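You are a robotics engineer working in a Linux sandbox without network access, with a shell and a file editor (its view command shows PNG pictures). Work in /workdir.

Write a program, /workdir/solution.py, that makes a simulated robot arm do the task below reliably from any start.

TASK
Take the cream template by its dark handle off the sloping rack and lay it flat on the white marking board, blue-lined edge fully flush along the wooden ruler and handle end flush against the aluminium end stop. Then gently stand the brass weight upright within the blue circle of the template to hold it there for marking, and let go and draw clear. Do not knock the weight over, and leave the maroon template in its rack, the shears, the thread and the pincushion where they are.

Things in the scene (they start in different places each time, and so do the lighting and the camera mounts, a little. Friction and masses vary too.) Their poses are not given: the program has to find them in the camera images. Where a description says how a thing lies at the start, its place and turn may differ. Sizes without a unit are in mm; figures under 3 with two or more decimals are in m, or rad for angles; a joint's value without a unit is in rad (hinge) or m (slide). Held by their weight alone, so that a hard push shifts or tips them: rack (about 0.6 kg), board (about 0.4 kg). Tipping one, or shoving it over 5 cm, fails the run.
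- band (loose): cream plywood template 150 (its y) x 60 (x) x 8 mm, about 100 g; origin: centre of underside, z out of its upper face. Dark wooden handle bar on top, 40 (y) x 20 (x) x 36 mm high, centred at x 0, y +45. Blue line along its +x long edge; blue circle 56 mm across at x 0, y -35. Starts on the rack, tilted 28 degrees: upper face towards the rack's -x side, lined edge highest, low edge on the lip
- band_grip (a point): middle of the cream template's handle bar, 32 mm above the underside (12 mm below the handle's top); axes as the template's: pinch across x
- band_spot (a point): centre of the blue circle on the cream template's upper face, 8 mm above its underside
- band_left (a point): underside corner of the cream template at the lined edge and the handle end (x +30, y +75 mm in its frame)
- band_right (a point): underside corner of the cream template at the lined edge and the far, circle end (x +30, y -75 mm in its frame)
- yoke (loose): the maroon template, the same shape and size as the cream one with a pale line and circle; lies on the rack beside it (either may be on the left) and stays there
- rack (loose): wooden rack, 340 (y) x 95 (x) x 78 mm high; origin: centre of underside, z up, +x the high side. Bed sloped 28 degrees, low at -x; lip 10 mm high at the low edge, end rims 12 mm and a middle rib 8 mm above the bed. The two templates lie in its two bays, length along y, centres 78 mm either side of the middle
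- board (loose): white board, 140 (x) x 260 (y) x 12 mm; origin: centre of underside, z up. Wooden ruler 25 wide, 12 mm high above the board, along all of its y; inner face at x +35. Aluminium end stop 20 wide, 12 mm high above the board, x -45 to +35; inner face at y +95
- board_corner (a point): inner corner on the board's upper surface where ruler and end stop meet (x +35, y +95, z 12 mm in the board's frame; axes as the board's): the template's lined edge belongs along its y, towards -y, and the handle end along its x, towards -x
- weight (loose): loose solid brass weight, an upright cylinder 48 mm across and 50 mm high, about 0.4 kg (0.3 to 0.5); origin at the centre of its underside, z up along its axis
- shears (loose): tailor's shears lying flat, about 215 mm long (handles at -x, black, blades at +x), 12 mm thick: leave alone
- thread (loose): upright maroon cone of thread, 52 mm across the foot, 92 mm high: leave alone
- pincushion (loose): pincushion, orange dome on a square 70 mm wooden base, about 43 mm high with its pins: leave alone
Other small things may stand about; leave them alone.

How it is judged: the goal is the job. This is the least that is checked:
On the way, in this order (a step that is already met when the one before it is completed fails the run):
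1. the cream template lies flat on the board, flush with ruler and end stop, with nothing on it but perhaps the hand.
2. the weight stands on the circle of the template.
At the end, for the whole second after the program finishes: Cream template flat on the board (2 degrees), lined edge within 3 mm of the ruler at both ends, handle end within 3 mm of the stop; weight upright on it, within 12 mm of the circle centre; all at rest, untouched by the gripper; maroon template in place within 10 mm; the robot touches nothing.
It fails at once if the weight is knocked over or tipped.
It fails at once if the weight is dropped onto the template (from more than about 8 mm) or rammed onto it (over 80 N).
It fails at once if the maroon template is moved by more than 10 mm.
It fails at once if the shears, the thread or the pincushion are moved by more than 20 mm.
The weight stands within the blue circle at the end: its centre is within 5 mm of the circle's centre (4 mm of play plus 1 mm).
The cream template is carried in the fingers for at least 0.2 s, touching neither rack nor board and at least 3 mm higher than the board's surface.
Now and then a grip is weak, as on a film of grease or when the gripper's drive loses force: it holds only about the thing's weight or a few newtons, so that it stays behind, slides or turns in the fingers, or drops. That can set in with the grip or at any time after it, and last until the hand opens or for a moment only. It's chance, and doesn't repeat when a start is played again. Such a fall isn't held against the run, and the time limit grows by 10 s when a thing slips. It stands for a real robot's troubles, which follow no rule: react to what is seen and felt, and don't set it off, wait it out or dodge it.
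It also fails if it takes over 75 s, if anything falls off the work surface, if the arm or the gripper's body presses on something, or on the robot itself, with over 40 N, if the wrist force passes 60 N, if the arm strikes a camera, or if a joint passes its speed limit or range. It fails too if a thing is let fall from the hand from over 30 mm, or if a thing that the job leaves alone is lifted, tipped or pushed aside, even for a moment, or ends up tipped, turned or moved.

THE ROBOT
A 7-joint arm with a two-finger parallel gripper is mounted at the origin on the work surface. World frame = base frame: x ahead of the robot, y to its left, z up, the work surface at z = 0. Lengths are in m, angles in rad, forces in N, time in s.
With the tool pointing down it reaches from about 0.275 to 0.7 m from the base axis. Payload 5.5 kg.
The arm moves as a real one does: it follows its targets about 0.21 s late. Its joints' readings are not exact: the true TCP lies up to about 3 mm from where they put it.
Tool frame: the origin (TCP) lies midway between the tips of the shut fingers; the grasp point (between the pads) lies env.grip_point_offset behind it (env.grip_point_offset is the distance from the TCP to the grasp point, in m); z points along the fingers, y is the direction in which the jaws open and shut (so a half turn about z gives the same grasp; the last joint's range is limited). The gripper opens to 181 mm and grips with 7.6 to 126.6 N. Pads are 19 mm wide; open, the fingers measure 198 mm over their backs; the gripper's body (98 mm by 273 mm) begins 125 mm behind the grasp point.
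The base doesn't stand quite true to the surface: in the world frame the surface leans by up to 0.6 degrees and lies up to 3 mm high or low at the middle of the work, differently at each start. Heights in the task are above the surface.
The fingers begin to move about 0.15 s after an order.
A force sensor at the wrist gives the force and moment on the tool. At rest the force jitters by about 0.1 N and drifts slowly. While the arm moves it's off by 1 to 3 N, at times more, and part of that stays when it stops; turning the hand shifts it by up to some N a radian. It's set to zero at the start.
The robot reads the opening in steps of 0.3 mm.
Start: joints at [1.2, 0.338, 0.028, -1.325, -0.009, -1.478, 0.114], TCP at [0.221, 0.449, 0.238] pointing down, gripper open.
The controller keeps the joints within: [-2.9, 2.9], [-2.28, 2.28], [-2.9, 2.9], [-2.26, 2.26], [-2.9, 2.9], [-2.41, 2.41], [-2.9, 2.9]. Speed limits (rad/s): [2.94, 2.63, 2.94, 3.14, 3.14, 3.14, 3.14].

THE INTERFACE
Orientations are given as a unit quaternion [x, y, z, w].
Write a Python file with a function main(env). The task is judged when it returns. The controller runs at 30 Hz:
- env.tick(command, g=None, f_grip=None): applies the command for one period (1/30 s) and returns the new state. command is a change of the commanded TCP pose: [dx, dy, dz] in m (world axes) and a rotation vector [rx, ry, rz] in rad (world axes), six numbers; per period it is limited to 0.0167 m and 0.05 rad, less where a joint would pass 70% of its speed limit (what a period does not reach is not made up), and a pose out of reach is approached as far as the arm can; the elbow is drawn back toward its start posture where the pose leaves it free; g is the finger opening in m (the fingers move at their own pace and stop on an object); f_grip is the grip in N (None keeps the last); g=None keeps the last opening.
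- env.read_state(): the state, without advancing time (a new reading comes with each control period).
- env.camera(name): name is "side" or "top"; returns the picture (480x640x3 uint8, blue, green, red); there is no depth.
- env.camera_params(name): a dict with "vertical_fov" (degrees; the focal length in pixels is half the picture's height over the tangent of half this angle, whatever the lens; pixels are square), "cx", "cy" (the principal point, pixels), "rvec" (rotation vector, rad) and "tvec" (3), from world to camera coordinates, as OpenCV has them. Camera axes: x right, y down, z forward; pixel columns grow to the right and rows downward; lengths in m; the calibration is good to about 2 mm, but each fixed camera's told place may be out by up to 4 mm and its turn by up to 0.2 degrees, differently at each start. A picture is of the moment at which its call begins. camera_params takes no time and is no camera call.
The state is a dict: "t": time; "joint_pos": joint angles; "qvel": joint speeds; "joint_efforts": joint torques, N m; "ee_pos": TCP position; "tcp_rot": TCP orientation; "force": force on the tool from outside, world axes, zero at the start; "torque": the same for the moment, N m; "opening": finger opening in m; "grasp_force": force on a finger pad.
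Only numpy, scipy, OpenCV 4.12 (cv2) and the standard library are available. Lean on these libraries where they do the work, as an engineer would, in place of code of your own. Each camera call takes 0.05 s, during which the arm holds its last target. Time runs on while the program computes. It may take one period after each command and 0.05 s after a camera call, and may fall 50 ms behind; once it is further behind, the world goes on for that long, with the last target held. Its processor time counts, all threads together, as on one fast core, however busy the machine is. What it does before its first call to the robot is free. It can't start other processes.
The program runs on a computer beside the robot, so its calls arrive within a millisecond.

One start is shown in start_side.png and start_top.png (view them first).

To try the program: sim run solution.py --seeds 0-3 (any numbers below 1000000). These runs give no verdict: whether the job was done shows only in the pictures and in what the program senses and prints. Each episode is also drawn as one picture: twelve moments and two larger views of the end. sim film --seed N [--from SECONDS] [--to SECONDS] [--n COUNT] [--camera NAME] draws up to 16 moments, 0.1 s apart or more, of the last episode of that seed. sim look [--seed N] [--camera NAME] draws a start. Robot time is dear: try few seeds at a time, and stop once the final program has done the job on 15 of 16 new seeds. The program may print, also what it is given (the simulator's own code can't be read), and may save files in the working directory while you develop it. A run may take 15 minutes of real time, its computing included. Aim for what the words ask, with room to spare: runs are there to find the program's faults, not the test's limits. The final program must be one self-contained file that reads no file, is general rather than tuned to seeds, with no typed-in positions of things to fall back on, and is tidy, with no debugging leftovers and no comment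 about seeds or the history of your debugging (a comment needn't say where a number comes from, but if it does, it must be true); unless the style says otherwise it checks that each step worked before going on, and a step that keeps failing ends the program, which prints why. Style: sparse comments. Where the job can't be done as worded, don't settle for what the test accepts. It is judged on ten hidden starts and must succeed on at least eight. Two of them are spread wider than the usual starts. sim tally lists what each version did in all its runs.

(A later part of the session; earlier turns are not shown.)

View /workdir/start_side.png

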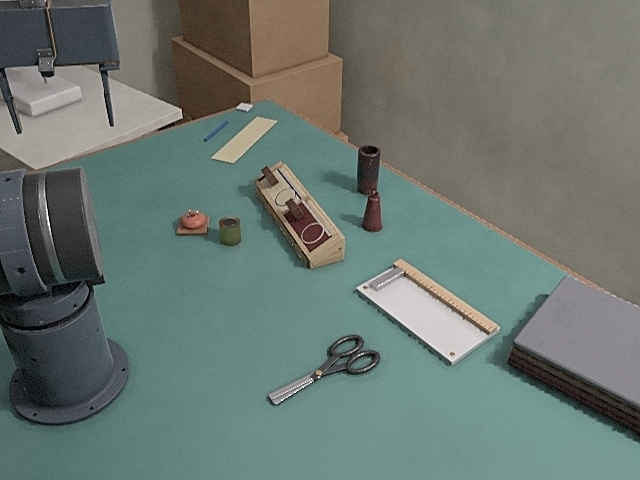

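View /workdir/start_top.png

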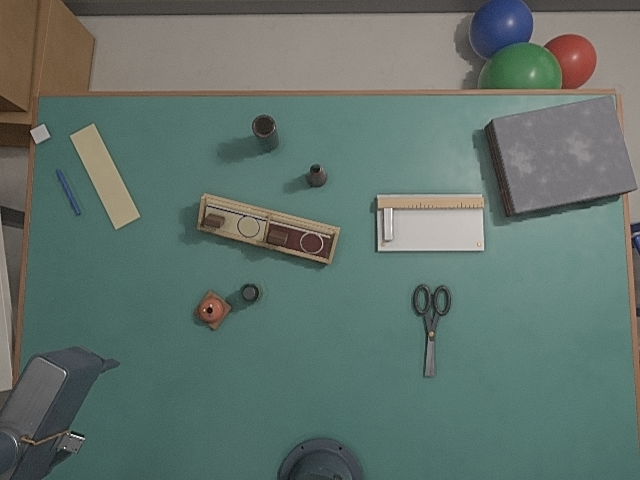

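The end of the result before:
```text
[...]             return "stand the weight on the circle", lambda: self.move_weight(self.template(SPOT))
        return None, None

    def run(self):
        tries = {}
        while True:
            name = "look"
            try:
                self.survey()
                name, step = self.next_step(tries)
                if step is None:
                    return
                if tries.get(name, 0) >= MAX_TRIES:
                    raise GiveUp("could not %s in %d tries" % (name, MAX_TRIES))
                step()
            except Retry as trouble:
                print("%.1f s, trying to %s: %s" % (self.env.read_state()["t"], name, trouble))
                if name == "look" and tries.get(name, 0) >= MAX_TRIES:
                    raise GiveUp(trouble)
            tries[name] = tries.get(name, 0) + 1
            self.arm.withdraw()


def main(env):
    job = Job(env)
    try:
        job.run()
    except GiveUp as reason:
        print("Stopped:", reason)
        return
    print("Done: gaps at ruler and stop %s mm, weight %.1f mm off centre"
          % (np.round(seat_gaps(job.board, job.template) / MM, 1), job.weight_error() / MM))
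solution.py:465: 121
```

```bash
cd /workdir; cat > t16.py <<'E'
import pickle,glob,numpy as np
np.set_printoptions(precision=2,suppress=True,linewidth=220)
L=np.array([2.94,2.63,2.94,3.14,3.14,3.14,3.14])
for f in sorted(glob.glob("data/run_*.pkl")):
    log=pickle.load(open(f,"rb"))["log"];q=np.abs([s["qvel"] for _,s,_,_ in log])/L;i,j=np.unravel_index(q.argmax(),q.shape)
    print(f[9:13],log[i][0],round(log[i][1]["t"],1),j,q.max().round(2),"resync",sorted({round(s["t"]) for t,s,_,_ in log if t=="settle.move"}),np.abs([s["joint_pos"] for _,s,_,_ in log]).max(0))
E
python3 t16.py
```

```text
0486 reach.move 2.6 6 0.66 resync [4, 5, 12, 13] [1.2  0.8  0.65 2.08 0.32 1.48 1.85]
05c6 seat_template.move 6.8 5 0.63 resync [9, 10] [1.2  0.88 0.64 2.25 0.46 1.58 1.45]
14fe seat_template.move 17.4 5 0.63 resync [20] [1.53 0.85 0.88 2.19 0.4  1.53 1.49]
43dc reach.move 2.5 6 0.64 resync [] [1.2  0.78 0.4  1.93 0.38 1.48 2.13]
48ad seat_template.move 8.4 5 0.57 resync [] [1.2  0.77 0.59 1.83 0.65 1.48 1.94]
4e71 reach.move 2.6 6 0.68 resync [4, 5] [1.2  0.75 0.63 2.08 0.48 1.48 2.24]
6c02 seat_template.move 6.5 6 0.59 resync [8, 9] [1.21 0.76 0.48 2.16 0.61 1.48 1.61]
73f3 withdraw.move 20.2 6 0.45 resync [9, 10] [1.2  0.85 0.37 2.01 0.45 1.48 1.79]
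74cf seat_template.move 6.6 5 0.63 resync [9, 13, 33, 34] [1.2  0.79 0.46 1.85 0.37 1.48 1.63]
7f28 reach.move 16.9 2 0.7 resync [10, 18, 19, 20, 21, 22, 23, 24, 25, 26, 29, 30, 31] [1.71 1.46 1.73 1.8  2.13 2.26 2.08]
7f73 reach.move 2.3 6 0.69 resync [4, 23, 24, 36, 37] [1.2  0.8  0.44 2.   0.6  1.48 2.6 ]
adcd seat_template.move 7.8 5 0.63 resync [10, 11] [1.26 0.99 0.58 2.06 0.29 1.66 1.85]
aeab seat_template.move 7.9 5 0.64 resync [10, 11] [1.2  0.86 0.59 1.77 0.28 1.51 2.  ]
d853 seat_template.move 7.0 5 0.63 resync [9, 10] [1.21 0.72 0.43 2.01 0.3  1.48 1.28]
df89 seat_template.move 7.0 5 0.63 resync [] [1.2  0.81 0.46 1.95 0.36 1.48 1.09]
e61f seat_template.move 7.3 5 0.62 resync [28] [1.2  0.73 0.46 1.94 0.31 1.48 1.12]
f0bc seat_template.move 7.5 6 0.56 resync [] [1.2  0.8  0.35 1.83 0.79 1.51 1.4 ]
fc57 seat_template.move 6.5 5 0.56 resync [27, 28] [1.2  0.9  0.47 2.06 0.57 1.53 1.91]
```

```bash
cd /workdir && cat -n solution.py | sed -n 1,450p
```

```bash
cd /workdir && cat -n solution.py | sed -n '451,$p'; cat ed.py; cat dbg_tail.py
```

```text
     1	"""Seat the cream template against ruler and end stop, then stand the weight on its circle.
     2	
     3	Poses of things are in the cameras' frame, whose z = 0 is the surface under the board. The
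     4	robot's frame differs by some millimetres, so all fine moves are relative, or end by touch.
     5	"""
     6	import cv2
     7	import numpy as np
     8	from scipy.sparse import csr_matrix
     9	from scipy.sparse.csgraph import dijkstra
    10	from scipy.spatial.transform import Rotation
    11	
    12	cv2.setNumThreads(1)
    13	
    14	MM = 1e-3
    15	UP = np.array([0.0, 0.0, 1.0])
    16	LEVEL = np.array([1.0, 1.0, 0.0])
    17	RATE = 30
    18	AREA_X, AREA_Y = (0.05, 0.95), (-0.65, 0.65)
    19	
    20	RACK_TILT = np.radians(28)
    21	BOARD_TOP = 12 * MM
    22	PLATE = 8 * MM
    23	SPOT = np.array([0, -35, 8]) * MM
    24	RING_RADIUS = 26.6 * MM  # to the middle of the stroke
    25	LINE_X = 26.8 * MM
    26	SEAT = np.array([5, 20, 12]) * MM  # the flush template's origin in the board's frame
    27	WEIGHT_HEIGHT = 50 * MM
    28	WEIGHT_RADIUS = 24 * MM
    29	CAP_RADIUS = 14.8 * MM  # the dark disc on top of the weight
    30	
    31	HANDLE_WIDTH = 20 * MM
    32	HANDLE_GRIP = np.array([0, 42, 32]) * MM
    33	WEIGHT_GRIP = 30 * MM
    34	JAWS_ALONG_X = np.array([[0.0, 1, 0], [1, 0, 0], [0, 0, -1]])
    35	LIGHT, FIRM = 9.0, 35.0  # a light grip slides before a touchdown can press hard
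    36	WRIST_LEVER = 0.25  # from the force sensor to the template
    37	CLEAR_HEIGHT, HIGH_REACH = 0.17, 0.69
    38	MAX_TRIES = 5
    39	LATE = 55.0
    40	
    41	
    42	class Retry(Exception):
    43	    """A step went wrong, and may be tried again after a fresh look."""
    44	
    45	
    46	class GiveUp(Exception):
    47	    pass
    48	
    49	
    50	# ---------------------------------------------------------------- geometry
    51	
    52	class Pose:
    53	    def __init__(self, p, R=np.eye(3)):
    54	        self.p, self.R = np.array(p, float), R
    55	
    56	    def __call__(self, points):
    57	        return np.asarray(points) @ self.R.T + self.p
    58	
    59	    def __mul__(self, other):
    60	        return Pose(self(other.p), self.R @ other.R)
    61	
    62	    def inv(self):
    63	        return Pose(-self.p @ self.R, self.R.T)
    64	
    65	    def shifted(self, d):
    66	        return Pose(self.p + d, self.R)
    67	
    68	    def at_height(self, z):
    69	        return Pose([*self.p[:2], z], self.R)
    70	
    71	    @property
    72	    def yaw(self):
    73	        return np.arctan2(-self.R[0, 1], self.R[1, 1])
    74	
    75	    @property
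    76	    def tilt(self):
    77	        return np.arccos(np.clip(self.R[2, 2], -1, 1))
    78	
    79	
    80	def rot(x=0.0, y=0.0, z=0.0):
    81	    return Rotation.from_rotvec([x, y, z]).as_matrix()
    82	
    83	
    84	def rotvec(R):
    85	    return Rotation.from_matrix(R).as_rotvec()
    86	
    87	
    88	def wrap(angle):
    89	    return (angle + np.pi) % (2 * np.pi) - np.pi
    90	
    91	
    92	def azimuth(v):
    93	    return np.arctan2(v[1], v[0])
    94	
    95	
    96	def norm(v):
    97	    return np.linalg.norm(v, axis=-1)
    98	
    99	
   100	def unit(v):
   101	    return v / norm(v)[..., None]
   102	
   103	
   104	def ramp(x, zero, one):
   105	    return np.clip((x - zero) / (one - zero), 0, 1)
   106	
   107	
   108	def circle(n):
   109	    a = np.arange(n) * 2 * np.pi / n
   110	    return np.c_[np.cos(a), np.sin(a), np.zeros(n)]
   111	
   112	
   113	def lattice(xs, ys, zs=(0.0,)):
   114	    return np.stack(np.meshgrid(xs, ys, zs, indexing="ij"), axis=-1).reshape(-1, 3)
   115	
   116	
   117	def area(step):
   118	    xs, ys = np.arange(*AREA_X, step), np.arange(*AREA_Y, step)
   119	    return lattice(xs, ys).reshape(len(xs), len(ys), 3)
   120	
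   121	
   122	def within(pose, points, x, y):
   123	    q = pose.inv()(points) / MM
   124	    return (x[0] < q[..., 0]) & (q[..., 0] < x[1]) & (y[0] < q[..., 1]) & (q[..., 1] < y[1])
   125	
   126	
   127	def on_board(board, points, margin=0):
   128	    return within(board, points, (-70 - margin, 70 + margin), (-130 - margin, 130 + margin))
   129	
   130	
   131	def support_height(board, template, points):
   132	    height = BOARD_TOP * on_board(board, points)
   133	    if template is not None and template.tilt < 0.05:
   134	        height = np.where(within(template, points, (-30, 30), (-75, 75)), template.p[2] + PLATE, height)
   135	    return height
   136	
   137	
   138	def seat_gaps(board, template):
   139	    """Gaps to the ruler at both ends of the lined edge, and to the stop at both corners."""
   140	    corners = (board.inv() * template)(np.array([[30, 75, 0], [30, -75, 0], [-30, 75, 0]]) * MM)
   141	    return np.r_[35 * MM - corners[:2, 0], 95 * MM - corners[::2, 1]]
   142	
   143	
   144	# ---------------------------------------------------------------- pictures
   145	
   146	def disc(radius):
   147	    return cv2.getStructuringElement(cv2.MORPH_ELLIPSE, (2 * radius + 1,) * 2)
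   148	
   149	
   150	def sample(image, uv):
   151	    rows = uv.reshape(-1, uv.shape[-2], 2).astype(np.float32)
   152	    parts = [cv2.remap(image, rows[i:i + 30000], None, cv2.INTER_LINEAR)
   153	             for i in range(0, len(rows), 30000)]
   154	    return np.concatenate(parts).reshape(uv.shape[:-1] + image.shape[2:])
   155	
   156	
   157	def peaks(score, count, radius):
   158	    score = score.astype(np.float32)
   159	    for _ in range(count):
   160	        where = cv2.minMaxLoc(score)[3]
   161	        cv2.circle(score, where, radius, float(score.min()), -1)
   162	        yield where
   163	
   164	
   165	class Camera:
   166	    def __init__(self, params):
   167	        self.f = 240 / np.tan(np.radians(params["vertical_fov"]) / 2)
   168	        self.c = np.array([params["cx"], params["cy"]])
   169	        self.R = rot(*np.ravel(params["rvec"]))
   170	        self.centre = -np.ravel(params["tvec"]) @ self.R
   171	
   172	    def project(self, points):
   173	        q = (points - self.centre) @ self.R.T
   174	        return self.f * q[..., :2] / q[..., 2:] + self.c
   175	
   176	    def at_heights(self, uv, z):
   177	        ray = np.append((np.asarray(uv) - self.c) / self.f, 1) @ self.R
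   178	        return self.centre + np.outer((z - self.centre[2]) / ray[2], ray)
   179	
   180	
   181	class View:
   182	    """One picture, split into the channels that tell the things apart."""
   183	
   184	    def __init__(self, camera, image):
   185	        self.camera, self.project = camera, camera.project
   186	        b, g, r = cv2.split(image.astype(np.float32))
   187	        self.lum = 0.114 * b + 0.587 * g + 0.299 * r
   188	        self.green, self.warm, self.yellow = g - r, r - b, g - b
   189	        self.colour = cv2.merge([self.lum, 2 * self.green, 2 * self.yellow])
   190	
   191	    def at(self, channel, points):
   192	        return sample(channel, self.project(points))
   193	
   194	    def across(self, points, tangents):
   195	        along = unit(self.project(points + MM * tangents) - self.project(points))
   196	        return np.c_[-along[:, 1], along[:, 0]]
   197	
   198	    def mat(self):
   199	        return ramp(self.green / (cv2.blur(self.lum, (3, 3)) + 20), 0.06, 0.16)
   200	
   201	    def ink(self):
   202	        """Thin dark lines that are bluer than a pale, warm ground."""
   203	        ground = cv2.morphologyEx(self.lum, cv2.MORPH_CLOSE, disc(2))
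   204	        warm = cv2.morphologyEx(self.warm, cv2.MORPH_CLOSE, disc(4))
   205	        ink = (ramp(1 - self.lum / (ground + 1), 0.05, 0.3) * ramp(ground, 60, 100)
   206	               * ramp(warm - self.warm, 2, 9) * ramp(self.yellow, 45, 30) * ramp(self.green, 20, 10))
   207	        return cv2.GaussianBlur(ink, (0, 0), 1.0)
   208	
   209	
   210	def measure(view, points, tangents, kind, reach):
   211	    """Seek each model point's feature across its tangent; returns pixels, normals, validity.
   212	    A "line" is thin and dark, an "edge" is any step in colour, and an "outline" has the
   213	    green mat on its right."""
   214	    uv, n = view.project(points), view.across(points, tangents)
   215	    along = np.c_[n[:, 1], -n[:, 0]]
   216	    steps = np.arange(-reach - 2.5, reach + 2.51, 0.5)
   217	    channel = {"outline": view.green, "line": view.lum, "edge": view.colour}[kind]
   218	    profile = sum(sample(channel, (uv + k * along)[:, None] + steps[:, None] * n[:, None])
   219	                  for k in (-0.7, 0, 0.7)) / 3
   220	    before, here, after = profile[:, :-8], profile[:, 4:-4], profile[:, 8:]
   221	    if kind == "line":
   222	        ground = np.minimum(before, after)
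   223	        response = (before + after) / 2 - here
   224	        valid = (here < 0.92 * ground) & (ground > 60)
   225	    else:
   226	        response = norm(profile[:, 3:-5] - profile[:, 5:-3]) if kind == "edge" else after - before
   227	        valid = response > 8
   228	    offsets = steps[5:-5]
   229	    a, b, c = response[:, :-2], response[:, 1:-1], response[:, 2:]
   230	    merit = b * (valid[:, 1:-1] & (b >= a) & (b >= c)) * np.exp(-0.5 * (offsets / reach) ** 2)
   231	    best = np.arange(len(uv)), merit.argmax(axis=1)
   232	    shift = offsets[best[1]] + 0.25 * (a - c)[best] / np.minimum((a - 2 * b + c)[best], -1e-6)
   233	    valid = merit[best] > 0
   234	    return uv + (valid * shift)[:, None] * n, n, valid
   235	
   236	
   237	SHIFT = np.array([0.02, 0.02, 0, 0, 0, 0])
   238	FLAT = np.array([0.02, 0.02, 0, 0, 0, 0.2])
   239	FREE = np.array([0.02, 0.02, 0.02, 0.2, 0.2, 0.2])
   240	FIXED_TILT = np.array([0.02, 0.02, 0.02, 0, 0, 0.2])
   241	HELD = np.array([0.005, 0.005, 0.0005, 0.2, 0.005, 0.005])
   242	
   243	
   244	def fit(views, marks, pose, sigma, reaches=(4, 3, 2, 2)):
   245	    """Refine a pose on its marks, with sigma the prior spread of its six freedoms in its own
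   246	    frame. Returns the pose and the share of the marks that matched."""
   247	    start, x = pose, np.zeros(6)
   248	    sigma = np.maximum(sigma, 1e-7)
   249	    for reach in reaches:
   250	        found = [(view, points, *measure(view, pose(points), tangents @ pose.R.T, kind, reach))
   251	                 for view in views for points, tangents, kind in marks(view, pose)]
   252	        for _ in range(3):
   253	            H, g, matched = np.diag(sigma ** -2.0), -x / sigma ** 2, []
   254	            for view, points, target, n, valid in found:
   255	                uv = view.project(pose(points))
   256	                error = np.sum((target - uv) * n, axis=1)
   257	                nudged = view.project(pose(points + 1e-5 * np.eye(3)[:, None]))
   258	                slope = np.sum((nudged - uv) * n, axis=2).T / 1e-5
   259	                J = np.c_[slope, np.cross(points, slope)]
   260	                w = valid / (1 + (error / (0.2 * reach)) ** 2) / 0.6 ** 2
   261	                H, g = H + (J.T * w) @ J, g + (J.T * w) @ error
   262	                matched.append(valid & (np.abs(error) < 0.7))
   263	            x = x + np.linalg.solve(H, g)
   264	            pose = start * Pose(x[:3], rot(*x[3:]))
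   265	    return pose, np.concatenate(matched).mean()
   266	
   267	
   268	def stroke(a, b, kind):
   269	    """Marks along a straight stretch given in mm."""
   270	    d = np.subtract(b, a)
   271	    count = int(norm(d) / 5)
   272	    return np.linspace(a, b, count) * MM, np.tile(unit(d), (count, 1)), kind
   273	
   274	
   275	# ---------------------------------------------------------------- the board
   276	
   277	def board_outline(view, pose, kind="outline"):
   278	    """Of the board's, ruler's and stop's edges, those that this camera sees against the mat."""
   279	    eye = pose.inv()(view.camera.centre) / MM
   280	    near, left, right = 12 * (eye[0] > -70), 12 * (eye[1] < 130), 12 * (eye[1] > -130)
   281	    far = (60, 24) if 60 - eye[0] > 10 / 12 * eye[2] else (70, 12 * (eye[0] < 70))
   282	    stop = (115, 24) if 115 - eye[1] > 15 / 12 * eye[2] else (130, left)
   283	    return [stroke([-70, 120, near], [-70, -120, near], kind),
   284	            stroke([-60, -130, right], [28, -130, right], kind),
   285	            stroke([far[0], -120, far[1]], [far[0], 120, far[1]], kind),
   286	            stroke([20, *stop], [-40, *stop], kind)]
   287	
   288	
   289	def board_edges(view, pose):
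   290	    marks = board_outline(view, pose, "edge")
   291	    return marks + [(points + BOARD_TOP * UP, tangents, kind)
   292	                    for points, tangents, kind in marks if points[0, 2] == 0]
   293	
   294	
   295	def fit_board(view, guess):
   296	    pose, matched = fit([view], board_outline, guess, FLAT, (7, 5, 3, 2))
   297	    return fit([view], board_edges, pose, FLAT, (1.5, 1, 1))[0], matched
   298	
   299	
   300	def find_board(top):
   301	    step, half = 6, 28
   302	    cells = area(step * MM)
   303	    mat = top.mat()
   304	    wood = ramp(top.warm / (top.lum + 20), 0.08, 0.2)
   305	    white = (1 - mat) * (1 - wood) * ramp(top.lum, 80, 130)
   306	    plan = top.at(cv2.merge([white, wood, mat]), cells + BOARD_TOP * UP)
   307	    span = np.arange(-half, half + 1) * step * MM
   308	    patch = lattice(span, span).reshape(len(span), len(span), 3)
   309	    found = []
   310	    for yaw in np.radians(np.arange(-180, 180, 6)):
   311	        turned = Pose(np.zeros(3), rot(z=yaw))
   312	        parts = [within(turned, patch, (-70, 35), (-130, 130)), within(turned, patch, (35, 60), (-130, 130)),
   313	                 on_board(turned, patch, 15) & ~on_board(turned, patch)]
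   314	        kernel = cv2.merge([(part / part.sum()).astype(np.float32) for part in parts])
   315	        _, score, _, (j, i) = cv2.minMaxLoc(cv2.matchTemplate(plan, kernel, cv2.TM_CCORR))
   316	        found.append((score, turned.shifted(cells[i + half, j + half])))
   317	    return fit_board(top, max(found, key=lambda f: f[0])[1])
   318	
   319	
   320	# ---------------------------------------------------------------- the template
   321	
   322	RING_OUT = circle(60)[circle(60)[:, 0] < 0.82]  # without the stretch where ring and line merge
   323	RING = SPOT + RING_RADIUS * RING_OUT
   324	LINE = np.linspace([LINE_X, -0.07, PLATE], [LINE_X, 0.07, PLATE], 50)
   325	LINE = LINE[np.abs(LINE[:, 1] - SPOT[1]) > 14 * MM]
   326	LINE_MARKS = LINE, np.tile([0, 1, 0], (len(LINE), 1)), "line"
   327	BESIDE_RING, BESIDE_LINE = SPOT + 0.65 * (RING - SPOT), LINE * [0.65, 1, 1]
   328	
   329	
   330	def ring_marks(view, pose):
   331	    """For the side camera near the ruler, whose dark face would pass for the line."""
   332	    return [(RING, np.cross(UP, RING_OUT), "line")]
   333	
   334	
   335	def template_marks(view, pose):
   336	    return ring_marks(view, pose) + [LINE_MARKS]
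   337	
   338	
   339	def laid_marks(view, pose):
   340	    return template_marks(view, pose) + [stroke([-30, 70, 8], [-30, -70, 8], "edge")]
   341	
   342	
   343	def plate_marks(view, pose):
   344	    """What the top camera still sees of the template with the weight on it."""
   345	    out = RING_OUT[RING_OUT @ pose.inv()(view.camera.centre) > 0]
   346	    return [LINE_MARKS, stroke([-30, 70, 8], [-30, -5, 8], "edge"), stroke([-27, -75, 8], [24, -75, 8], "edge"),
   347	            (SPOT + 28 * MM * out, np.cross(UP, out), "edge")]
   348	
   349	
   350	def ink_score(inks, on, beside):
   351	    return sum(np.sqrt((view.at(ink, on) - view.at(ink, beside)).mean(axis=-1).clip(0))
   352	               for view, ink in inks)
   353	
   354	
   355	def looks_cream(view, pose):
   356	    face = pose(np.vstack([BESIDE_RING, BESIDE_LINE]))
   357	    lum, green, yellow = (np.median(view.at(c, face)) for c in (view.lum, view.green, view.yellow))
   358	    return lum > 90 and -26 < green < 8 and yellow > 10
   359	
   360	
   361	def find_template(top, side):
   362	    """Search for the blue ring from above, then for its height and tilt, then for the line."""
   363	    inks = [(view, view.ink()) for view in (top, side)]
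   364	    radius = top.camera.f * RING_RADIUS / top.camera.centre[2]
   365	    r = np.hypot(*np.mgrid[-16:17, -16:17])
   366	    rim, inside = np.exp(-0.5 * ((r - radius) / 1.2) ** 2), r < radius - 4
   367	    rings = cv2.filter2D(inks[0][1], -1, rim / rim.sum() - inside / inside.sum())
   368	    leans = np.radians(np.arange(-40, 41, 10))
   369	    tilts = Rotation.from_rotvec(lattice(leans, leans)).as_matrix()
   370	    hoops = RING_RADIUS * circle(24) @ tilts.transpose(0, 2, 1)
   371	    turns = Rotation.from_euler("z", np.arange(0, 360, 2), degrees=True).as_matrix()
   372	    found = []
   373	    for uv in peaks(rings, 4, 5):
   374	        centres = top.camera.at_heights(uv, np.arange(0, 0.11, 3 * MM))
   375	        centres = (centres[:, None] + lattice([0], [-3 * MM, 0, 3 * MM])).reshape(-1, 1, 1, 3)
   376	        scores = ink_score(inks, centres + hoops, centres + 0.65 * hoops)
   377	        i, j = np.unravel_index(scores.argmax(), scores.shape)
   378	        centre, frames = centres[i].ravel(), tilts[j] @ turns
   379	        lines = [centre + (points - SPOT) @ frames.transpose(0, 2, 1) for points in (LINE, BESIDE_LINE)]
   380	        R = frames[ink_score(inks, *lines).argmax()]
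   381	        pose, matched = fit([top, side], template_marks, Pose(centre - R @ SPOT, R), FREE, (4, 3, 2, 2, 2))
   382	        found.append((pose, matched * looks_cream(top, pose)))
   383	    return max(found, key=lambda f: f[1])
   384	
   385	
   386	def find_held_template(side, expected):
   387	    """The template in the fingers, which may have turned or slid between the pads."""
   388	    inks = [(side, side.ink())]
   389	    shifts = lattice(np.arange(-12, 13, 3), [-4, 0, 4], np.arange(-12, 4, 3)) * MM @ expected.R.T
   390	    found = []
   391	    for pitch in np.radians(np.arange(-12, 85, 4)):
   392	        pose = expected * Pose(HANDLE_GRIP, rot(x=pitch)) * Pose(-HANDLE_GRIP)
   393	        on, beside = (pose(np.vstack(p)) + shifts[:, None] for p in ((RING, LINE), (BESIDE_RING, BESIDE_LINE)))
   394	        scores = ink_score(inks, on, beside) - 4 * np.abs(shifts @ expected.R[:, 2])
   395	        found.append((scores.max(), pose.shifted(shifts[scores.argmax()])))
   396	    return fit([side], template_marks, max(found, key=lambda f: f[0])[1], HELD, (2.5, 2, 1.5, 1.5))
   397	
   398	
   399	# ---------------------------------------------------------------- the weight
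   400	
   401	def weight_marks(view, pose):
   402	    eye = pose.inv()(view.camera.centre)
   403	    toward, out = unit(eye * LEVEL), circle(40)
   404	    around, front = np.cross(UP, out), out @ toward > 0.1
   405	    marks = [(WEIGHT_HEIGHT * UP + r * out, around, "edge") for r in (CAP_RADIUS, WEIGHT_RADIUS - 0.4 * MM)]
   406	    if norm(eye[:2]) > 0.6 * eye[2]:
   407	        if pose.p[2] < BOARD_TOP + 3 * MM:  # higher up, the ring may pass for the foot
   408	            marks.append((WEIGHT_RADIUS * out[front], around[front], "edge"))
   409	        for flank in np.outer([-1, 1], np.cross(UP, toward)) * WEIGHT_RADIUS / MM:
   410	            marks.append(stroke(flank, flank + 50 * UP, "edge"))
   411	    return marks
   412	
   413	
   414	def fit_weight(views, guess, span=8, heights=(0.0,), sigma=SHIFT):
   415	    """The foot of the upright weight, sought within span mm of the guess and at these heights."""
   416	    steps = np.arange(-span, span + 0.1, 1) * MM
   417	    places = guess + lattice(steps, steps, heights)
   418	    score = 0
   419	    for view in views:
   420	        for points, tangents, _ in weight_marks(view, Pose(guess)):
   421	            uv, n = view.project(places[:, None] + points), 0.6 * view.across(guess + points, tangents)
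   422	            score += np.sqrt(norm(sample(view.colour, uv + n) - sample(view.colour, uv - n))).sum(axis=1)
   423	    pose, matched = fit(views, weight_marks, Pose(places[score.argmax()]), sigma, (1.5, 1.5, 1, 1))
   424	    return pose.p, matched
   425	
   426	
   427	def find_weight(top, side, board, template):
   428	    """A yellowish body in the side picture under a dark, grey cap in both."""
   429	    cells = area(4 * MM)
   430	    cells[..., 2] = support_height(board, template, cells)
   431	    brass = ramp(side.yellow / (side.lum + 20), 0.08, 0.2) * ramp(side.lum, 170, 135)
   432	    score = side.at(cv2.blur(brass, (15, 11)), cells + 12 * MM * UP)
   433	    for view, size in (top, (9, 9)), (side, (9, 5)):
   434	        cap = ramp(np.abs(view.warm), 30, 12) * ramp(view.lum, 150, 100) * ramp(view.green, 32, 18)
   435	        score = score * view.at(cv2.blur(cap, size), cells + WEIGHT_HEIGHT * UP)
   436	    found = []
   437	    for j, i in peaks(score, 3, 8):
   438	        sigma = SHIFT if cells[i, j, 2] else SHIFT + [0, 0, 3 * MM, 0, 0, 0]  # the surface leans
   439	        found.append((*fit_weight([top, side], cells[i, j], 10, sigma=sigma), score[i, j]))
   440	    return max(found, key=lambda f: (f[1] - 0.4) * f[2])[:2]
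   441	
   442	
   443	class FloorPlan:
   444	    """Room around each place on the surface, for carrying the weight low."""
   445	
   446	    STEP = 4 * MM
   447	
   448	    def __init__(self, top, board, weight):
   449	        cells = area(self.STEP)
   450	        free = top.at(top.mat(), cells + 15 * MM * UP) > 0.3
```

```text
   451	        free |= on_board(board, cells, 8) | (norm((cells - weight) * LEVEL) < WEIGHT_RADIUS + 12 * MM)
   452	        for x, y in ((35, 60), (-130, 130)), ((-45, 35), (95, 115)), ((-5, 15), (45, 85)):
   453	            free &= ~within(board, cells, x, y)
   454	        self.distance = cv2.distanceTransform(free.astype(np.uint8), cv2.DIST_L2, 5) * self.STEP
   455	
   456	    def room(self, points):
   457	        return sample(self.distance, (points[..., 1::-1] - [AREA_Y[0], AREA_X[0]]) / self.STEP)
   458	
   459	    def route(self, start, goal):
   460	        """The corners of a short way with room for weight and fingers, or None."""
   461	        cells = area(2 * self.STEP)
   462	        cost = 1 + 30 * ramp(self.room(cells), 58 * MM, 20 * MM) ** 2 + 30 * (norm(cells) < 0.3)
   463	        cells, cost, ids = cells.reshape(-1, 3), cost.ravel(), np.arange(cost.size).reshape(cost.shape)
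   464	        a, b = np.hstack([(p.ravel(), q.ravel()) for p, q in (
   465	            (ids[1:], ids[:-1]), (ids[:, 1:], ids[:, :-1]), (ids[1:, 1:], ids[:-1, :-1]), (ids[1:, :-1], ids[:-1, 1:]))])
   466	        graph = csr_matrix(((cost[a] + cost[b]) * norm(cells[a] - cells[b]), (a, b)), (len(cells),) * 2)
   467	        node, last = (norm(cells - end).argmin() for end in (start, goal))
   468	        toward = dijkstra(graph, directed=False, indices=last, return_predecessors=True)[1]
   469	        way = [start]
   470	        while node != last:
   471	            node = toward[node]
   472	            way.append(cells[node])
   473	        way = np.array(way + [goal]) * LEVEL
   474	        room = self.room(way)
   475	        if room.min() < 36 * MM or norm(np.diff(way, axis=0)).sum() > 0.9:
   476	            return None
   477	        corners = [0]
   478	        while corners[-1] < len(way) - 1:
   479	            i = corners[-1]
   480	            corners.append(max(j for j in range(i + 1, len(way)) if j == i + 1 or self.room(
   481	                np.linspace(way[i], way[j], 60)).min() > min(room[i:j + 1].min() - 3 * MM, 50 * MM)))
   482	        return way[corners]
   483	
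   484	
   485	# ---------------------------------------------------------------- the arm
   486	
   487	def wrist_turn(hand):
   488	    """Roughly the last joint's angle for a hand that points down."""
   489	    return wrap(azimuth(hand.R[:, 1]) - azimuth(hand.p) + np.pi / 2)
   490	
   491	
   492	def easier_grip(grip, *things):
   493	    """Of a grip and its half turn, the one that turns the wrist less at these poses."""
   494	    return min((grip, grip * Pose(np.zeros(3), rot(z=np.pi))),
   495	               key=lambda g: max(abs(wrist_turn(thing * g)) for thing in things))
   496	
   497	
   498	class Arm:
   499	    """All hand poses are those of the grasp point."""
   500	
   501	    def __init__(self, env):
   502	        self.env = env
   503	        self.state = env.read_state()
   504	        self.tip = Pose(env.grip_point_offset * UP)
   505	        self.target = self.home = self.hand
   506	        self.width = None  # of what the fingers were last closed on
   507	
   508	    @property
   509	    def hand(self):
   510	        tcp = Pose(self.state["ee_pos"], Rotation.from_quat(self.state["tcp_rot"]).as_matrix())
   511	        return tcp * self.tip.inv()
   512	
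   513	    def step(self, target=None, opening=None, grip=None):
   514	        target = target or self.target
   515	        old, new = self.target * self.tip, target * self.tip
   516	        self.state = self.env.tick(np.r_[new.p - old.p, rotvec(new.R @ old.R.T)], opening, grip)
   517	        self.target = target
   518	
   519	    def wait(self, seconds):
   520	        """Hold still; returns the mean force."""
   521	        forces = []
   522	        for _ in range(round(seconds * RATE)):
   523	            self.step()
   524	            forces.append(self.state["force"])
   525	        return np.mean(forces, axis=0)
   526	
   527	    def move(self, goal, speed=0.4, stop=None):
   528	        """Straight to the goal, turning the way the wrist can. False if stop() cut it short."""
   529	        start = self.target
   530	        a, b = (azimuth(pose.p) + wrist_turn(pose) for pose in (start, goal))
   531	        lean = rotvec(rot(z=a - b) @ goal.R @ start.R.T)
   532	        cruise = max(norm(goal.p - start.p) / speed, (abs(b - a) + norm(lean)) / 1.2, 0.1)
   533	        pace = np.convolve(np.ones(int(np.ceil(cruise * RATE))), np.ones(9))
   534	        for u in np.cumsum(pace) / pace.sum():
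   535	            self.step(Pose(start.p + u * (goal.p - start.p), rot(z=u * (b - a)) @ rot(*u * lean) @ start.R))
   536	            if stop and stop():
   537	                return False
   538	        return True
   539	
   540	    def settle(self):
   541	        """Wait for the arm to arrive, and make up whatever the controller cut from the way."""
   542	        goal = self.target
   543	        for _ in range(3):
   544	            self.wait(0.3)
   545	            for _ in range(12):
   546	                if norm(self.hand.p - goal.p) < 2.5 * MM and norm(rotvec(self.hand.R @ goal.R.T)) < 0.008:
   547	                    return
   548	                self.step()
   549	            self.target = self.hand
   550	            self.move(goal, 0.1)
   551	        raise Retry("the arm does not reach its target")
   552	
   553	    def touch_down(self, distance, speed=5 * MM):
   554	        """Creep down until something carries the load; False if nothing does."""
   555	        floor, zero = self.hand.p[2] - distance, self.wait(0.1)[2]
   556	        felt = 0
   557	        for _ in range(round((distance + 5 * MM) / speed * RATE)):
   558	            self.step(self.target.shifted(-UP * speed / RATE))
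   559	            felt += max(-felt, self.state["force"][2] - zero - 1.0)
   560	            if felt > 1.5 or self.hand.p[2] < floor:
   561	                break
   562	        self.step(self.target.at_height(self.hand.p[2]))
   563	        self.wait(0.15)
   564	        return felt > 1.5
   565	
   566	    def push_into_corner(self, axes, corner, speed=5 * MM):
   567	        """Edge along both level axes until both walls push back, with the hand expected at corner.
   568	        The board slides at about 1 N, which the moment shows far more cleanly than the force."""
   569	        zero, furthest = self.state["torque"], np.full(2, -np.inf)
   570	        for _ in range(4 * RATE):
   571	            past = axes @ (self.hand.p - corner)
   572	            furthest = np.maximum(furthest, past)
   573	            push = axes @ np.cross(self.state["torque"] - zero, UP) / WRIST_LEVER
   574	            felt = push.min() > max(0.25, 0.5 * push.max()) and past.min() > 0.5 * MM
   575	            if (felt or past.min() > 3 * MM) and (furthest - past).max() < 0.2 * MM or push.max() > 8:
   576	                break
   577	            pace = 1 - 0.7 * ramp(past - past.min(), 0, 1.5 * MM)
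   578	            self.step(self.target.shifted(pace @ axes * speed / RATE))
   579	
   580	    def lift_off(self):
   581	        """Rise just clear and firm the grip. Friction in the joints keeps the arm pressing
   582	        until it is told to rise several mm."""
   583	        z = self.hand.p[2]
   584	        for lead in np.linspace(5 * MM, 14 * MM, 30):
   585	            self.step(self.target.at_height(z + lead))
   586	            if self.hand.p[2] > z + 0.5 * MM:
   587	                break
   588	        self.step(grip=FIRM)
   589	
   590	    def jaws(self, opening, speed=0.06, drift=0.0):
   591	        now = self.state["opening"]
   592	        for g in np.linspace(now, opening, int(abs(opening - now) / speed * RATE) + 2):
   593	            self.step(self.target.shifted(drift / RATE), g)
   594	        self.wait(0.25)
   595	
   596	    def pinch(self, width):
   597	        """The fingers stop just short of the width, so they cannot squeeze out what slips."""
   598	        self.width = width
   599	        self.step(grip=LIGHT)
   600	        self.jaws(width - 3 * MM)
   601	        if not self.holding():
   602	            raise Retry("the fingers closed on %.0f mm, not %.0f" % (self.state["opening"] / MM, width / MM))
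   603	
   604	    def holding(self):
   605	        return -1.8 * MM < self.state["opening"] - self.width < 3 * MM
   606	
   607	    def release(self, drift=0.0):
   608	        opening = max(self.width, self.state["opening"])
   609	        self.jaws(opening + 4 * MM, 0.03, drift)
   610	        self.step(opening=opening + 20 * MM + self.width / 8)
   611	        self.wait(0.25)
   612	        self.width = None
   613	
   614	    def reach(self, grasp, opening):
   615	        """Come over the grasp and down along the fingers."""
   616	        self.step(opening=opening, grip=LIGHT)
   617	        above = grasp.shifted(-0.09 * grasp.R[:, 2])
   618	        self.move(above.at_height(max(above.p[2], 0.14)))
   619	        self.move(above)
   620	        self.settle()
   621	        zero = self.state["force"]
   622	        if not self.move(grasp, 0.12, stop=lambda: norm(self.state["force"] - zero) > 12):
   623	            self.move(above)
   624	            raise Retry("the fingers met something on the way down")
   625	        self.settle()
   626	
   627	    def withdraw(self):
   628	        """Open, back out along the fingers and return to where the cameras see past the arm."""
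   629	        if self.width:
   630	            self.release()
   631	        if self.target.p[2] < 0.13:
   632	            self.move(self.target.shifted(-self.target.R[:, 2] * max(0.14 - self.target.p[2], 0.05)), 0.25)
   633	        self.move(self.home, 0.45)
   634	        self.settle()
   635	
   636	
   637	# ---------------------------------------------------------------- the job
   638	
   639	class Job:
   640	    def __init__(self, env):
   641	        self.env, self.arm = env, Arm(env)
   642	        self.cameras = {name: Camera(env.camera_params(name)) for name in ("top", "side")}
   643	        self.board = self.template = self.weight = self.weight_home = self.plate_bias = self.plan = None
   644	        self.to_robot = np.zeros(3)
   645	
   646	    def look(self, name):
   647	        return View(self.cameras[name], self.env.camera(name))
   648	
   649	    def align_cameras(self, top, side, from_top, from_side):
   650	        """Shift both cameras so that they agree on the board, each trusted across its line of sight."""
   651	        H, g = np.diag([0, 0, 2.0]), np.zeros(3)
   652	        for view, pose in (top, from_top), (side, from_side):
   653	            sight = unit(pose.p - view.camera.centre)
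   654	            across = np.eye(3) - np.outer(sight, sight)
   655	            H, g = H + across, g + across @ pose.p
   656	        agreed = np.linalg.solve(H, g) * LEVEL
   657	        top.camera.centre += agreed - from_top.p
   658	        side.camera.centre += agreed - from_side.p
   659	        return Pose(agreed, from_top.R)
   660	
   661	    def survey(self):
   662	        top, side = self.look("top"), self.look("side")
   663	        board, matched = find_board(top)
   664	        if matched < 0.4:
   665	            raise Retry("the board is not in sight")
   666	        if self.board is None:
   667	            board = self.align_cameras(top, side, board, fit_board(side, board)[0])
   668	        laid = board * self.board.inv() * self.template if self.template and self.is_laid() else None
   669	        self.board, self.template = board, laid
   670	
   671	        self.weight, matched = find_weight(top, side, board, laid)
   672	        if matched < 0.55:
   673	            raise Retry("the weight is not seen standing")
   674	        if self.weight_home is None:
   675	            self.weight_home = self.weight
   676	        if laid and self.weight[2] > BOARD_TOP + MM:
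   677	            plate, matched = fit([top], plate_marks, laid * self.plate_bias, FLAT, (2, 1.5, 1))
   678	            template = plate * self.plate_bias.inv()
   679	        else:
   680	            template, matched = self.locate_template(top, side, laid)
   681	            self.plate_bias = template.inv() * fit([top], plate_marks, template, FLAT, (2, 1.5, 1))[0]
   682	        if matched < 0.5:
   683	            raise Retry("the cream template is not seen face up")
   684	        self.template, self.plan = template, FloorPlan(top, board, self.weight)
   685	
   686	    def locate_template(self, top, side, laid):
   687	        if laid and on_board(self.board, self.weight, 30):  # the weight may block the side camera
   688	            pose, matched = fit([top], laid_marks, laid, FLAT, (2, 1.5, 1.5))
   689	            if matched > 0.6 and norm(pose.p - laid.p) < 2 * MM:
   690	                return pose, matched
   691	        pose, matched = find_template(top, side)
   692	        if matched < 0.55:
   693	            return pose, 0.0
   694	        level = Pose(pose.p, rot(z=pose.yaw))
   695	        racked = level * Pose(np.zeros(3), rot(y=-RACK_TILT))
   696	        if norm(rotvec(racked.R @ pose.R.T)) < (0.2 if self.plan else 0.4) and 30 * MM < pose.p[2] < 58 * MM:
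   697	            return fit([top, side], template_marks, racked, FIXED_TILT, (3, 2, 2))
   698	        if pose.tilt < 0.35 and on_board(self.board, pose.p):
   699	            guess = level.shifted(pose(SPOT) - level(SPOT)).at_height(BOARD_TOP)
   700	            flat, share = fit([top], laid_marks, guess, FLAT, (3, 2, 1.5, 1.5))
   701	            seen, agree = fit([side], ring_marks, flat, SHIFT, (3, 2, 1.5))
   702	            if min(share, agree) > 0.5 and norm(seen.p - flat.p) < 4 * MM:
   703	                if seat_gaps(self.board, flat).min() > -1.5 * MM:
   704	                    side.camera.centre += flat.p - seen.p
   705	                return flat, share
   706	        if pose.tilt < 0.1 and pose.p[2] < 6 * MM:
   707	            return fit([top, side], template_marks, level, FIXED_TILT, (3, 2, 2))
   708	        return pose, matched
   709	
   710	    def is_laid(self):
   711	        return self.template.tilt < 0.01 and abs(self.template.p[2] - BOARD_TOP) < 0.1 * MM
   712	
   713	    def is_seated(self, tolerance):
   714	        return self.is_laid() and np.abs(seat_gaps(self.board, self.template)).max() < tolerance
   715	
   716	    def weight_error(self):
   717	        return norm(self.weight - self.template(SPOT))
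   718	
   719	    def see_held_template(self, grip):
   720	        """The template's pose, and how far it has turned from the given grip."""
   721	        if not self.arm.holding():
   722	            raise Retry("the template slipped out of the fingers")
   723	        expected = self.arm.hand * grip.inv()
   724	        pose, matched = find_held_template(self.look("side"), expected)
   725	        if matched < 0.35:
   726	            return expected, 0.0
   727	        return pose, rotvec(expected.R.T @ pose.R)[0]
   728	
   729	    def take_template(self, grip):
< truncated lines 280-298 >
...    """Stand a dangling template's low end on the board and swing it flat about that end."""
   749	        arm = self.arm
   750	        end = min(([0, y, 0] for y in (-75 * MM, 75 * MM)), key=lambda point: seen(point)[2])
   751	        flat = self.board * Pose(SEAT + [-20 * MM, -15 * MM, 0])
   752	        arm.move(arm.target.shifted((flat(end) - seen(end)) * LEVEL), 0.2)
   753	        arm.step(grip=LIGHT)
   754	        arm.move(arm.target.shifted((flat(end) - seen(end)) * UP), 0.08)
   755	        lever, swing = seen.R @ (HANDLE_GRIP - end), rotvec(flat.R @ seen.R.T)
   756	        pivot, zero = arm.target.p - lever, arm.state["force"]
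   757	        for u in np.linspace(0, 1, 15 + int(norm(swing) * 40)):
   758	            arm.step(Pose(pivot + rot(*u * swing) @ lever + 2 * MM * UP, arm.target.R))
   759	            if norm(arm.state["force"] - zero) > 10:
   760	                break
   761	        arm.wait(0.2)
   762	        arm.touch_down(10 * MM)
   763	
   764	    def seat_template(self):
   765	        arm, board = self.arm, self.board
   766	        seat = board * Pose(SEAT)
   767	        grip = easier_grip(Pose(HANDLE_GRIP, JAWS_ALONG_X), self.template, seat)
   768	        self.take_template(grip)
   769	
   770	        def dropped():
   771	            return not arm.holding()
   772	
   773	        landing = seat * Pose([-10 * MM, -10 * MM, 0])
   774	        over = (landing * grip).shifted(32 * MM * UP)
   775	        if not on_board(board, self.template.p):
   776	            over = Pose(over.p * min(1, HIGH_REACH / norm(over.p[:2])), over.R).at_height(CLEAR_HEIGHT)
   777	            arm.move(Pose(arm.target.p, rot(z=self.template.yaw) @ grip.R).at_height(CLEAR_HEIGHT), 0.3, dropped)
   778	        if not dropped():
   779	            arm.move(over, 0.35, dropped)
   780	        arm.settle()
   781	        seen, turned = self.see_held_template(grip)
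   782	        if abs(turned) < 0.08:
   783	            arm.move((landing * grip).shifted(16 * MM * UP), 0.2, dropped)
   784	            arm.settle()
   785	            seen, turned = self.see_held_template(grip)
   786	        if abs(turned) >= 0.08:
   787	            self.lay_down_askew(seen)
   788	            raise Retry("the template turned in the fingers")
   789	
   790	        arm.step(grip=LIGHT)
   791	        upright = Pose(seen.p, rot(z=seen.yaw)) if abs(turned) < 0.025 else seen
   792	        arm.move((landing * upright.inv() * arm.hand).shifted(9 * MM * UP), 0.05)
   793	        arm.wait(0.15)
   794	        arm.touch_down(15 * MM)
   795	        if dropped():
   796	            raise Retry("the template slipped out of the fingers")
   797	        lying, matched = fit([self.look("side")], ring_marks, landing, SHIFT, (5, 3, 2, 1.5))
   798	        if matched < 0.4:
   799	            raise Retry("the template is not lying where it was put")
   800	        hand = arm.hand
   801	        self.to_robot = board.R[:, 0] * ((hand.p - lying(HANDLE_GRIP)) @ board.R[:, 0])
   802	
   803	        # Just off the board, so that only the stop and the ruler push back.
   804	        arm.lift_off()
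   805	        arm.step(Pose(hand.p + 2.5 * MM * UP, arm.target.R))
   806	        arm.move(arm.target.shifted(seat([-4 * MM, -4 * MM, 0]) - lying.p), 0.03)
   807	        arm.wait(0.4)
   808	        arm.push_into_corner(board.R.T[:2], hand.p + seat.p - lying.p)
   809	        arm.release(drift=board.R @ LEVEL * 2 * MM)
   810	
   811	    def weight_grasp(self, destination):
   812	        """Jaws across the side camera's sight, unless something stands in the fingers' way."""
   813	        def hand(place, heading):
   814	            return Pose(place + WEIGHT_GRIP * UP, rot(z=heading) @ JAWS_ALONG_X)
   815	
   816	        best = azimuth(destination - self.cameras["side"].centre) - np.pi / 2
   817	        fingers = lattice([-0.05, -0.04, 0.04, 0.05], [-0.01, 0.01])
   818	        turn = max(np.radians(np.arange(-75, 91, 15)), key=lambda turn: min(
   819	            self.plan.room(Pose(self.weight, rot(z=best + turn))(fingers)).min(), 15 * MM) - MM * abs(turn))
   820	        if on_board(self.board, self.weight):
   821	            turn = 0.0
   822	        return hand(self.weight, best + turn).shifted(self.to_robot), hand(destination, best).R
   823	
   824	    def weight_route(self, destination):
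   825	        """Waypoints of the weight's foot, low so that a slip leaves it standing, each with
   826	        whether to look at it there. It is looked at before it crosses the board's edge."""
   827	        def entry(place):
   828	            return place + self.board.R @ [-45 * MM, -20 * MM, 0] if place[2] > BOARD_TOP + MM else place
   829	
   830	        skim, over_board, over_all = 14 * MM * UP, 33 * MM * UP, 0.125 * UP
   831	        start, end = self.weight * LEVEL, destination * LEVEL
   832	        way = [(self.weight + skim, True)]
   833	        if on_board(self.board, start) and on_board(self.board, end):
   834	            return way + [(start + over_board, False), (end + over_board, True)]
   835	        corners = self.plan.route(entry(self.weight), entry(destination))
   836	        if corners is None:
   837	            return way + [(start + over_all, False), (end + over_all, False), (end + over_board, True)]
   838	        here, height = start, skim
   839	        for corner in [*corners, end]:
   840	            leg = np.linspace(here, corner, 50)
   841	            near = on_board(self.board, leg, 42)
   842	            if near.any() and height is skim:
   843	                here, height = leg[near.argmax()], over_board
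   844	                way += [(here + skim, False)] * bool(norm(here - start) > 8 * MM) + [(here + height, True)]
   845	            if norm(corner - here) > 8 * MM:
   846	                here = corner
   847	                way.append((here + height, False))
   848	        return way[:-1] + [(end + height, True)]
   849	
   850	    def check_weight_held(self):
   851	        if not self.arm.holding():
   852	            raise Retry("the weight slipped out of the fingers")
   853	
   854	    def set_weight_down(self, distance):
   855	        self.arm.step(grip=LIGHT)
   856	        self.arm.touch_down(distance)
   857	        self.check_weight_held()
   858	
   859	    def see_held_weight(self, offset):
   860	        """The weight's foot, which should lie offset from the hand. One camera cannot tell
   861	        nearer from lower, but only lower is likely. If it has slid far, set it down."""
   862	        arm = self.arm
   863	        arm.settle()
   864	        self.check_weight_held()
   865	        side, expected = self.look("side"), arm.hand.p - offset
   866	        foot, matched = fit_weight([side], expected, 3, np.arange(-34, 5, 2) * MM)
   867	        if matched < 0.5:
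   868	            return expected
   869	        sight = foot - side.camera.centre
   870	        foot -= sight * ((foot - expected)[:2] @ sight[:2]) / (sight[:2] @ sight[:2])
   871	        if foot[2] < expected[2] - 6 * MM:
   872	            drop = max(foot[2] - support_height(self.board, self.template, foot), 0)
   873	            arm.step(grip=LIGHT)
   874	            arm.move(arm.target.shifted(-max(drop - 7 * MM, 0) * UP), 0.08)
   875	            self.set_weight_down(min(drop, 7 * MM) + 4 * MM)
   876	            raise Retry("the weight slid in the fingers")
   877	        return foot
   878	
   879	    def carry_weight(self, goal, offset):
   880	        """Stop for a look whenever the load or the grip fades, or something is met."""
   881	        arm = self.arm
   882	        speed = 0.16 if norm((goal.p - arm.target.p) * LEVEL) > 0.02 else 0.08
   883	        for _ in range(3):
   884	            load, grip, fading = arm.state["force"], arm.state["grasp_force"], []
   885	
   886	            def doubt():
   887	                change = arm.state["force"] - load
   888	                fading.append(change[2] > 2.5 or arm.state["grasp_force"] < grip / 2)
   889	                return sum(fading[-3:]) == 3 or norm(change) > 8 or not arm.holding()
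   890	
   891	            if arm.move(goal, speed, doubt):
   892	                return
   893	            self.check_weight_held()
   894	            if arm.hand.p[2] < 0.1:
   895	                arm.step(Pose(arm.hand.p + 2 * MM * UP, arm.target.R), grip=LIGHT)
   896	                self.see_held_weight(offset)
   897	                arm.step(grip=FIRM)
   898	                arm.wait(0.2)
   899	            speed *= 0.7
   900	        self.set_weight_down(arm.hand.p[2] - offset[2] + 4 * MM)
   901	        raise Retry("the weight does not travel freely")
   902	
   903	    def move_weight(self, destination):
   904	        arm = self.arm
   905	        grasp, R = self.weight_grasp(destination)
   906	        way = self.weight_route(destination)
   907	        arm.reach(grasp, 78 * MM)
   908	        arm.pinch(2 * WEIGHT_RADIUS)
   909	        foot, matched = fit_weight([self.look("side")], self.weight, 10)
   910	        offset = arm.hand.p - (foot if matched > 0.5 else self.weight)
   911	        arm.lift_off()
   912	        arm.move(arm.target.at_height(way[0][0][2] + offset[2]), 0.06)
   913	        foot = self.see_held_weight(offset)
   914	        for point, look in way[1:]:
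   915	            self.carry_weight(Pose(point + offset, R), offset)
   916	            if look:
   917	                foot = self.see_held_weight(offset)
   918	
   919	        above = Pose(arm.hand.p + destination - foot + 6.5 * MM * UP, R)
   920	        for attempt in range(3):
   921	            if attempt:
   922	                arm.lift_off()
   923	            arm.move(above, 0.08)
   924	            arm.wait(0.15)
   925	            self.set_weight_down(14 * MM)
   926	            foot, matched = fit_weight([self.look("side")], destination)
   927	            tolerance = 3 * MM if self.is_late() else (1.6 + 0.4 * attempt) * MM
   928	            if matched < 0.5 or norm(foot - destination) < tolerance or not on_board(self.board, destination):
   929	                break
   930	            above = above.shifted(destination - foot).at_height(arm.hand.p[2] + 6.5 * MM)
   931	        arm.release()
   932	
   933	    def is_late(self):
   934	        return self.env.read_state()["t"] > LATE
   935	
   936	    def next_step(self, tries):
   937	        """What is left to do. A redo is worth less once it has been tried or time is short."""
   938	        late = self.is_late()
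   939	        loaded = self.weight[2] > BOARD_TOP + MM
   940	        if not self.is_seated(2.5 * MM if late or loaded or tries.get("seat the template", 0) > 1 else 1.5 * MM):
   941	            if on_board(self.board, self.weight, 20):
   942	                return "clear the weight away", lambda: self.move_weight(self.weight_home)
   943	            return "seat the template", self.seat_template
   944	        if self.weight_error() > (4 * MM if late else 3 * MM):
   945	            return "stand the weight on the circle", lambda: self.move_weight(self.template(SPOT))
   946	        return None, None
   947	
   948	    def run(self):
   949	        tries = {}
   950	        while True:
   951	            name = "look"
   952	            try:
   953	                self.survey()
   954	                name, step = self.next_step(tries)
   955	                if step is None:
   956	                    return
   957	                if tries.get(name, 0) >= MAX_TRIES:
   958	                    raise GiveUp("could not %s in %d tries" % (name, MAX_TRIES))
   959	                step()
   960	            except Retry as trouble:
   961	                print("%.1f s, trying to %s: %s" % (self.env.read_state()["t"], name, trouble))
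   962	                if name == "look" and tries.get(name, 0) >= MAX_TRIES:
   963	                    raise GiveUp(trouble)
   964	            tries[name] = tries.get(name, 0) + 1
   965	            self.arm.withdraw()
   966	
   967	
   968	def main(env):
   969	    job = Job(env)
   970	    try:
   971	        job.run()
   972	    except GiveUp as reason:
   973	        print("Stopped:", reason)
   974	        return
   975	    print("Done: gaps at ruler and stop %s mm, weight %.1f mm off centre"
   976	          % (np.round(seat_gaps(job.board, job.template) / MM, 1), job.weight_error() / MM))
s=open("solution.py").read()
def rep(a,b):
    global s
    assert s.count(a)==1,(s.count(a),a)
    s=s.replace(a,b)
def between(a,b,new):
    global s
    i=s.index(a);j=s.index(b,i);s=s[:i]+new+s[j:]
def save(): open("solution.py","w").write(s)

# ======== debug wrapper
import pickle,sys,traceback
_main=main
class Spy:
    def __init__(s,env): s.e=env;s.grip_point_offset=env.grip_point_offset;s.log=[];s.pics=[];s.hook=None
    def read_state(s): return s.e.read_state()
    def camera_params(s,n): return s.e.camera_params(n)
    def camera(s,n):
        st=s.e.read_state();im=s.e.camera(n);s.pics.append((n,sys._getframe(2).f_code.co_name,st,im,JOB.cameras[n].centre.copy()));return im
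    def tick(s,c,g=None,f=None):
        if s.hook: c,g,f=s.hook(s,c,g,f)
        st=s.e.tick(c,g,f);fr=sys._getframe(2)
        tag=fr.f_back.f_code.co_name+"."+fr.f_code.co_name
        s.log.append((tag,st,(JOB.arm.target*JOB.arm.tip).p,np.zeros(3)))
        if np.linalg.norm(st["force"])>22 and st["t"]-getattr(s,"lt",0)>1: s.lt=st["t"];print("  FORCE",tag,round(st["t"],2),st["force"])
        return st
def _w(o,n,fmt):
    f=getattr(o,n) if o else globals()[n]
    def g(*a,**k):
        r=f(*a,**k);print("  %.1f"%JOB.arm.state["t"],n,fmt(a,r));return r
    setattr(o,n,g) if o else globals().__setitem__(n,g)
_w(Job,"survey",lambda a,r:"board %s %.1f tmpl %s tilt %.1f gaps %s w %s err %.1f"%(a[0].board.p*1e3,np.degrees(a[0].board.yaw),a[0].template.p*1e3,np.degrees(a[0].template.tilt),seat_gaps(a[0].board,a[0].template)*1e3,a[0].weight*1e3,a[0].weight_error()*1e3))
_w(None,"find_held_template",lambda a,r:"%s %s m %.2f"%((a[1].inv()*r[0]).p*1e3,np.degrees(rotvec(a[1].R.T@r[0].R)),r[1]))
_w(Arm,"touch_down",lambda a,r:"%s F %s"%(r,a[0].state["force"]))
_w(Arm,"push_into_corner",lambda a,r:"past %s"%(a[1]@(a[0].hand.p-a[2])*1e3))
_w(Job,"see_held_weight",lambda a,r:"%s z %.1f"%((r-a[0].arm.hand.p+a[1])*1e3,r[2]*1e3))
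_fw=fit_weight
def fit_weight(v,g,*a,**k):
    r=_fw(v,g,*a,**k)
    if len(v)==1 and len(a)<2: print("  %.1f"%JOB.arm.state["t"],"weight",(r[0]-g)*1e3,"m %.2f"%r[1],"hand",JOB.arm.hand.p*1e3)
    return r
_ji=Job.__init__
def _i(s,e):
    global JOB
    JOB=s;_ji(s,e)
Job.__init__=_i
HOOK=None
def main(env):
    np.set_printoptions(precision=1,suppress=True,linewidth=200)
    s=Spy(env);s.hook=HOOK;P=[env.camera_params(n) for n in("top","side")]
    key="%08x"%(hash(tuple(np.ravel(P[0]["tvec"]).tolist()))&0xffffffff)
    try: _main(s)
    finally:
        print("  key",key,"to_robot",JOB.to_robot*1e3)
        pickle.dump(dict(log=s.log,pics=s.pics,cams=P),open("/workdir/data/run_%s.pkl"%key,"wb"))
```

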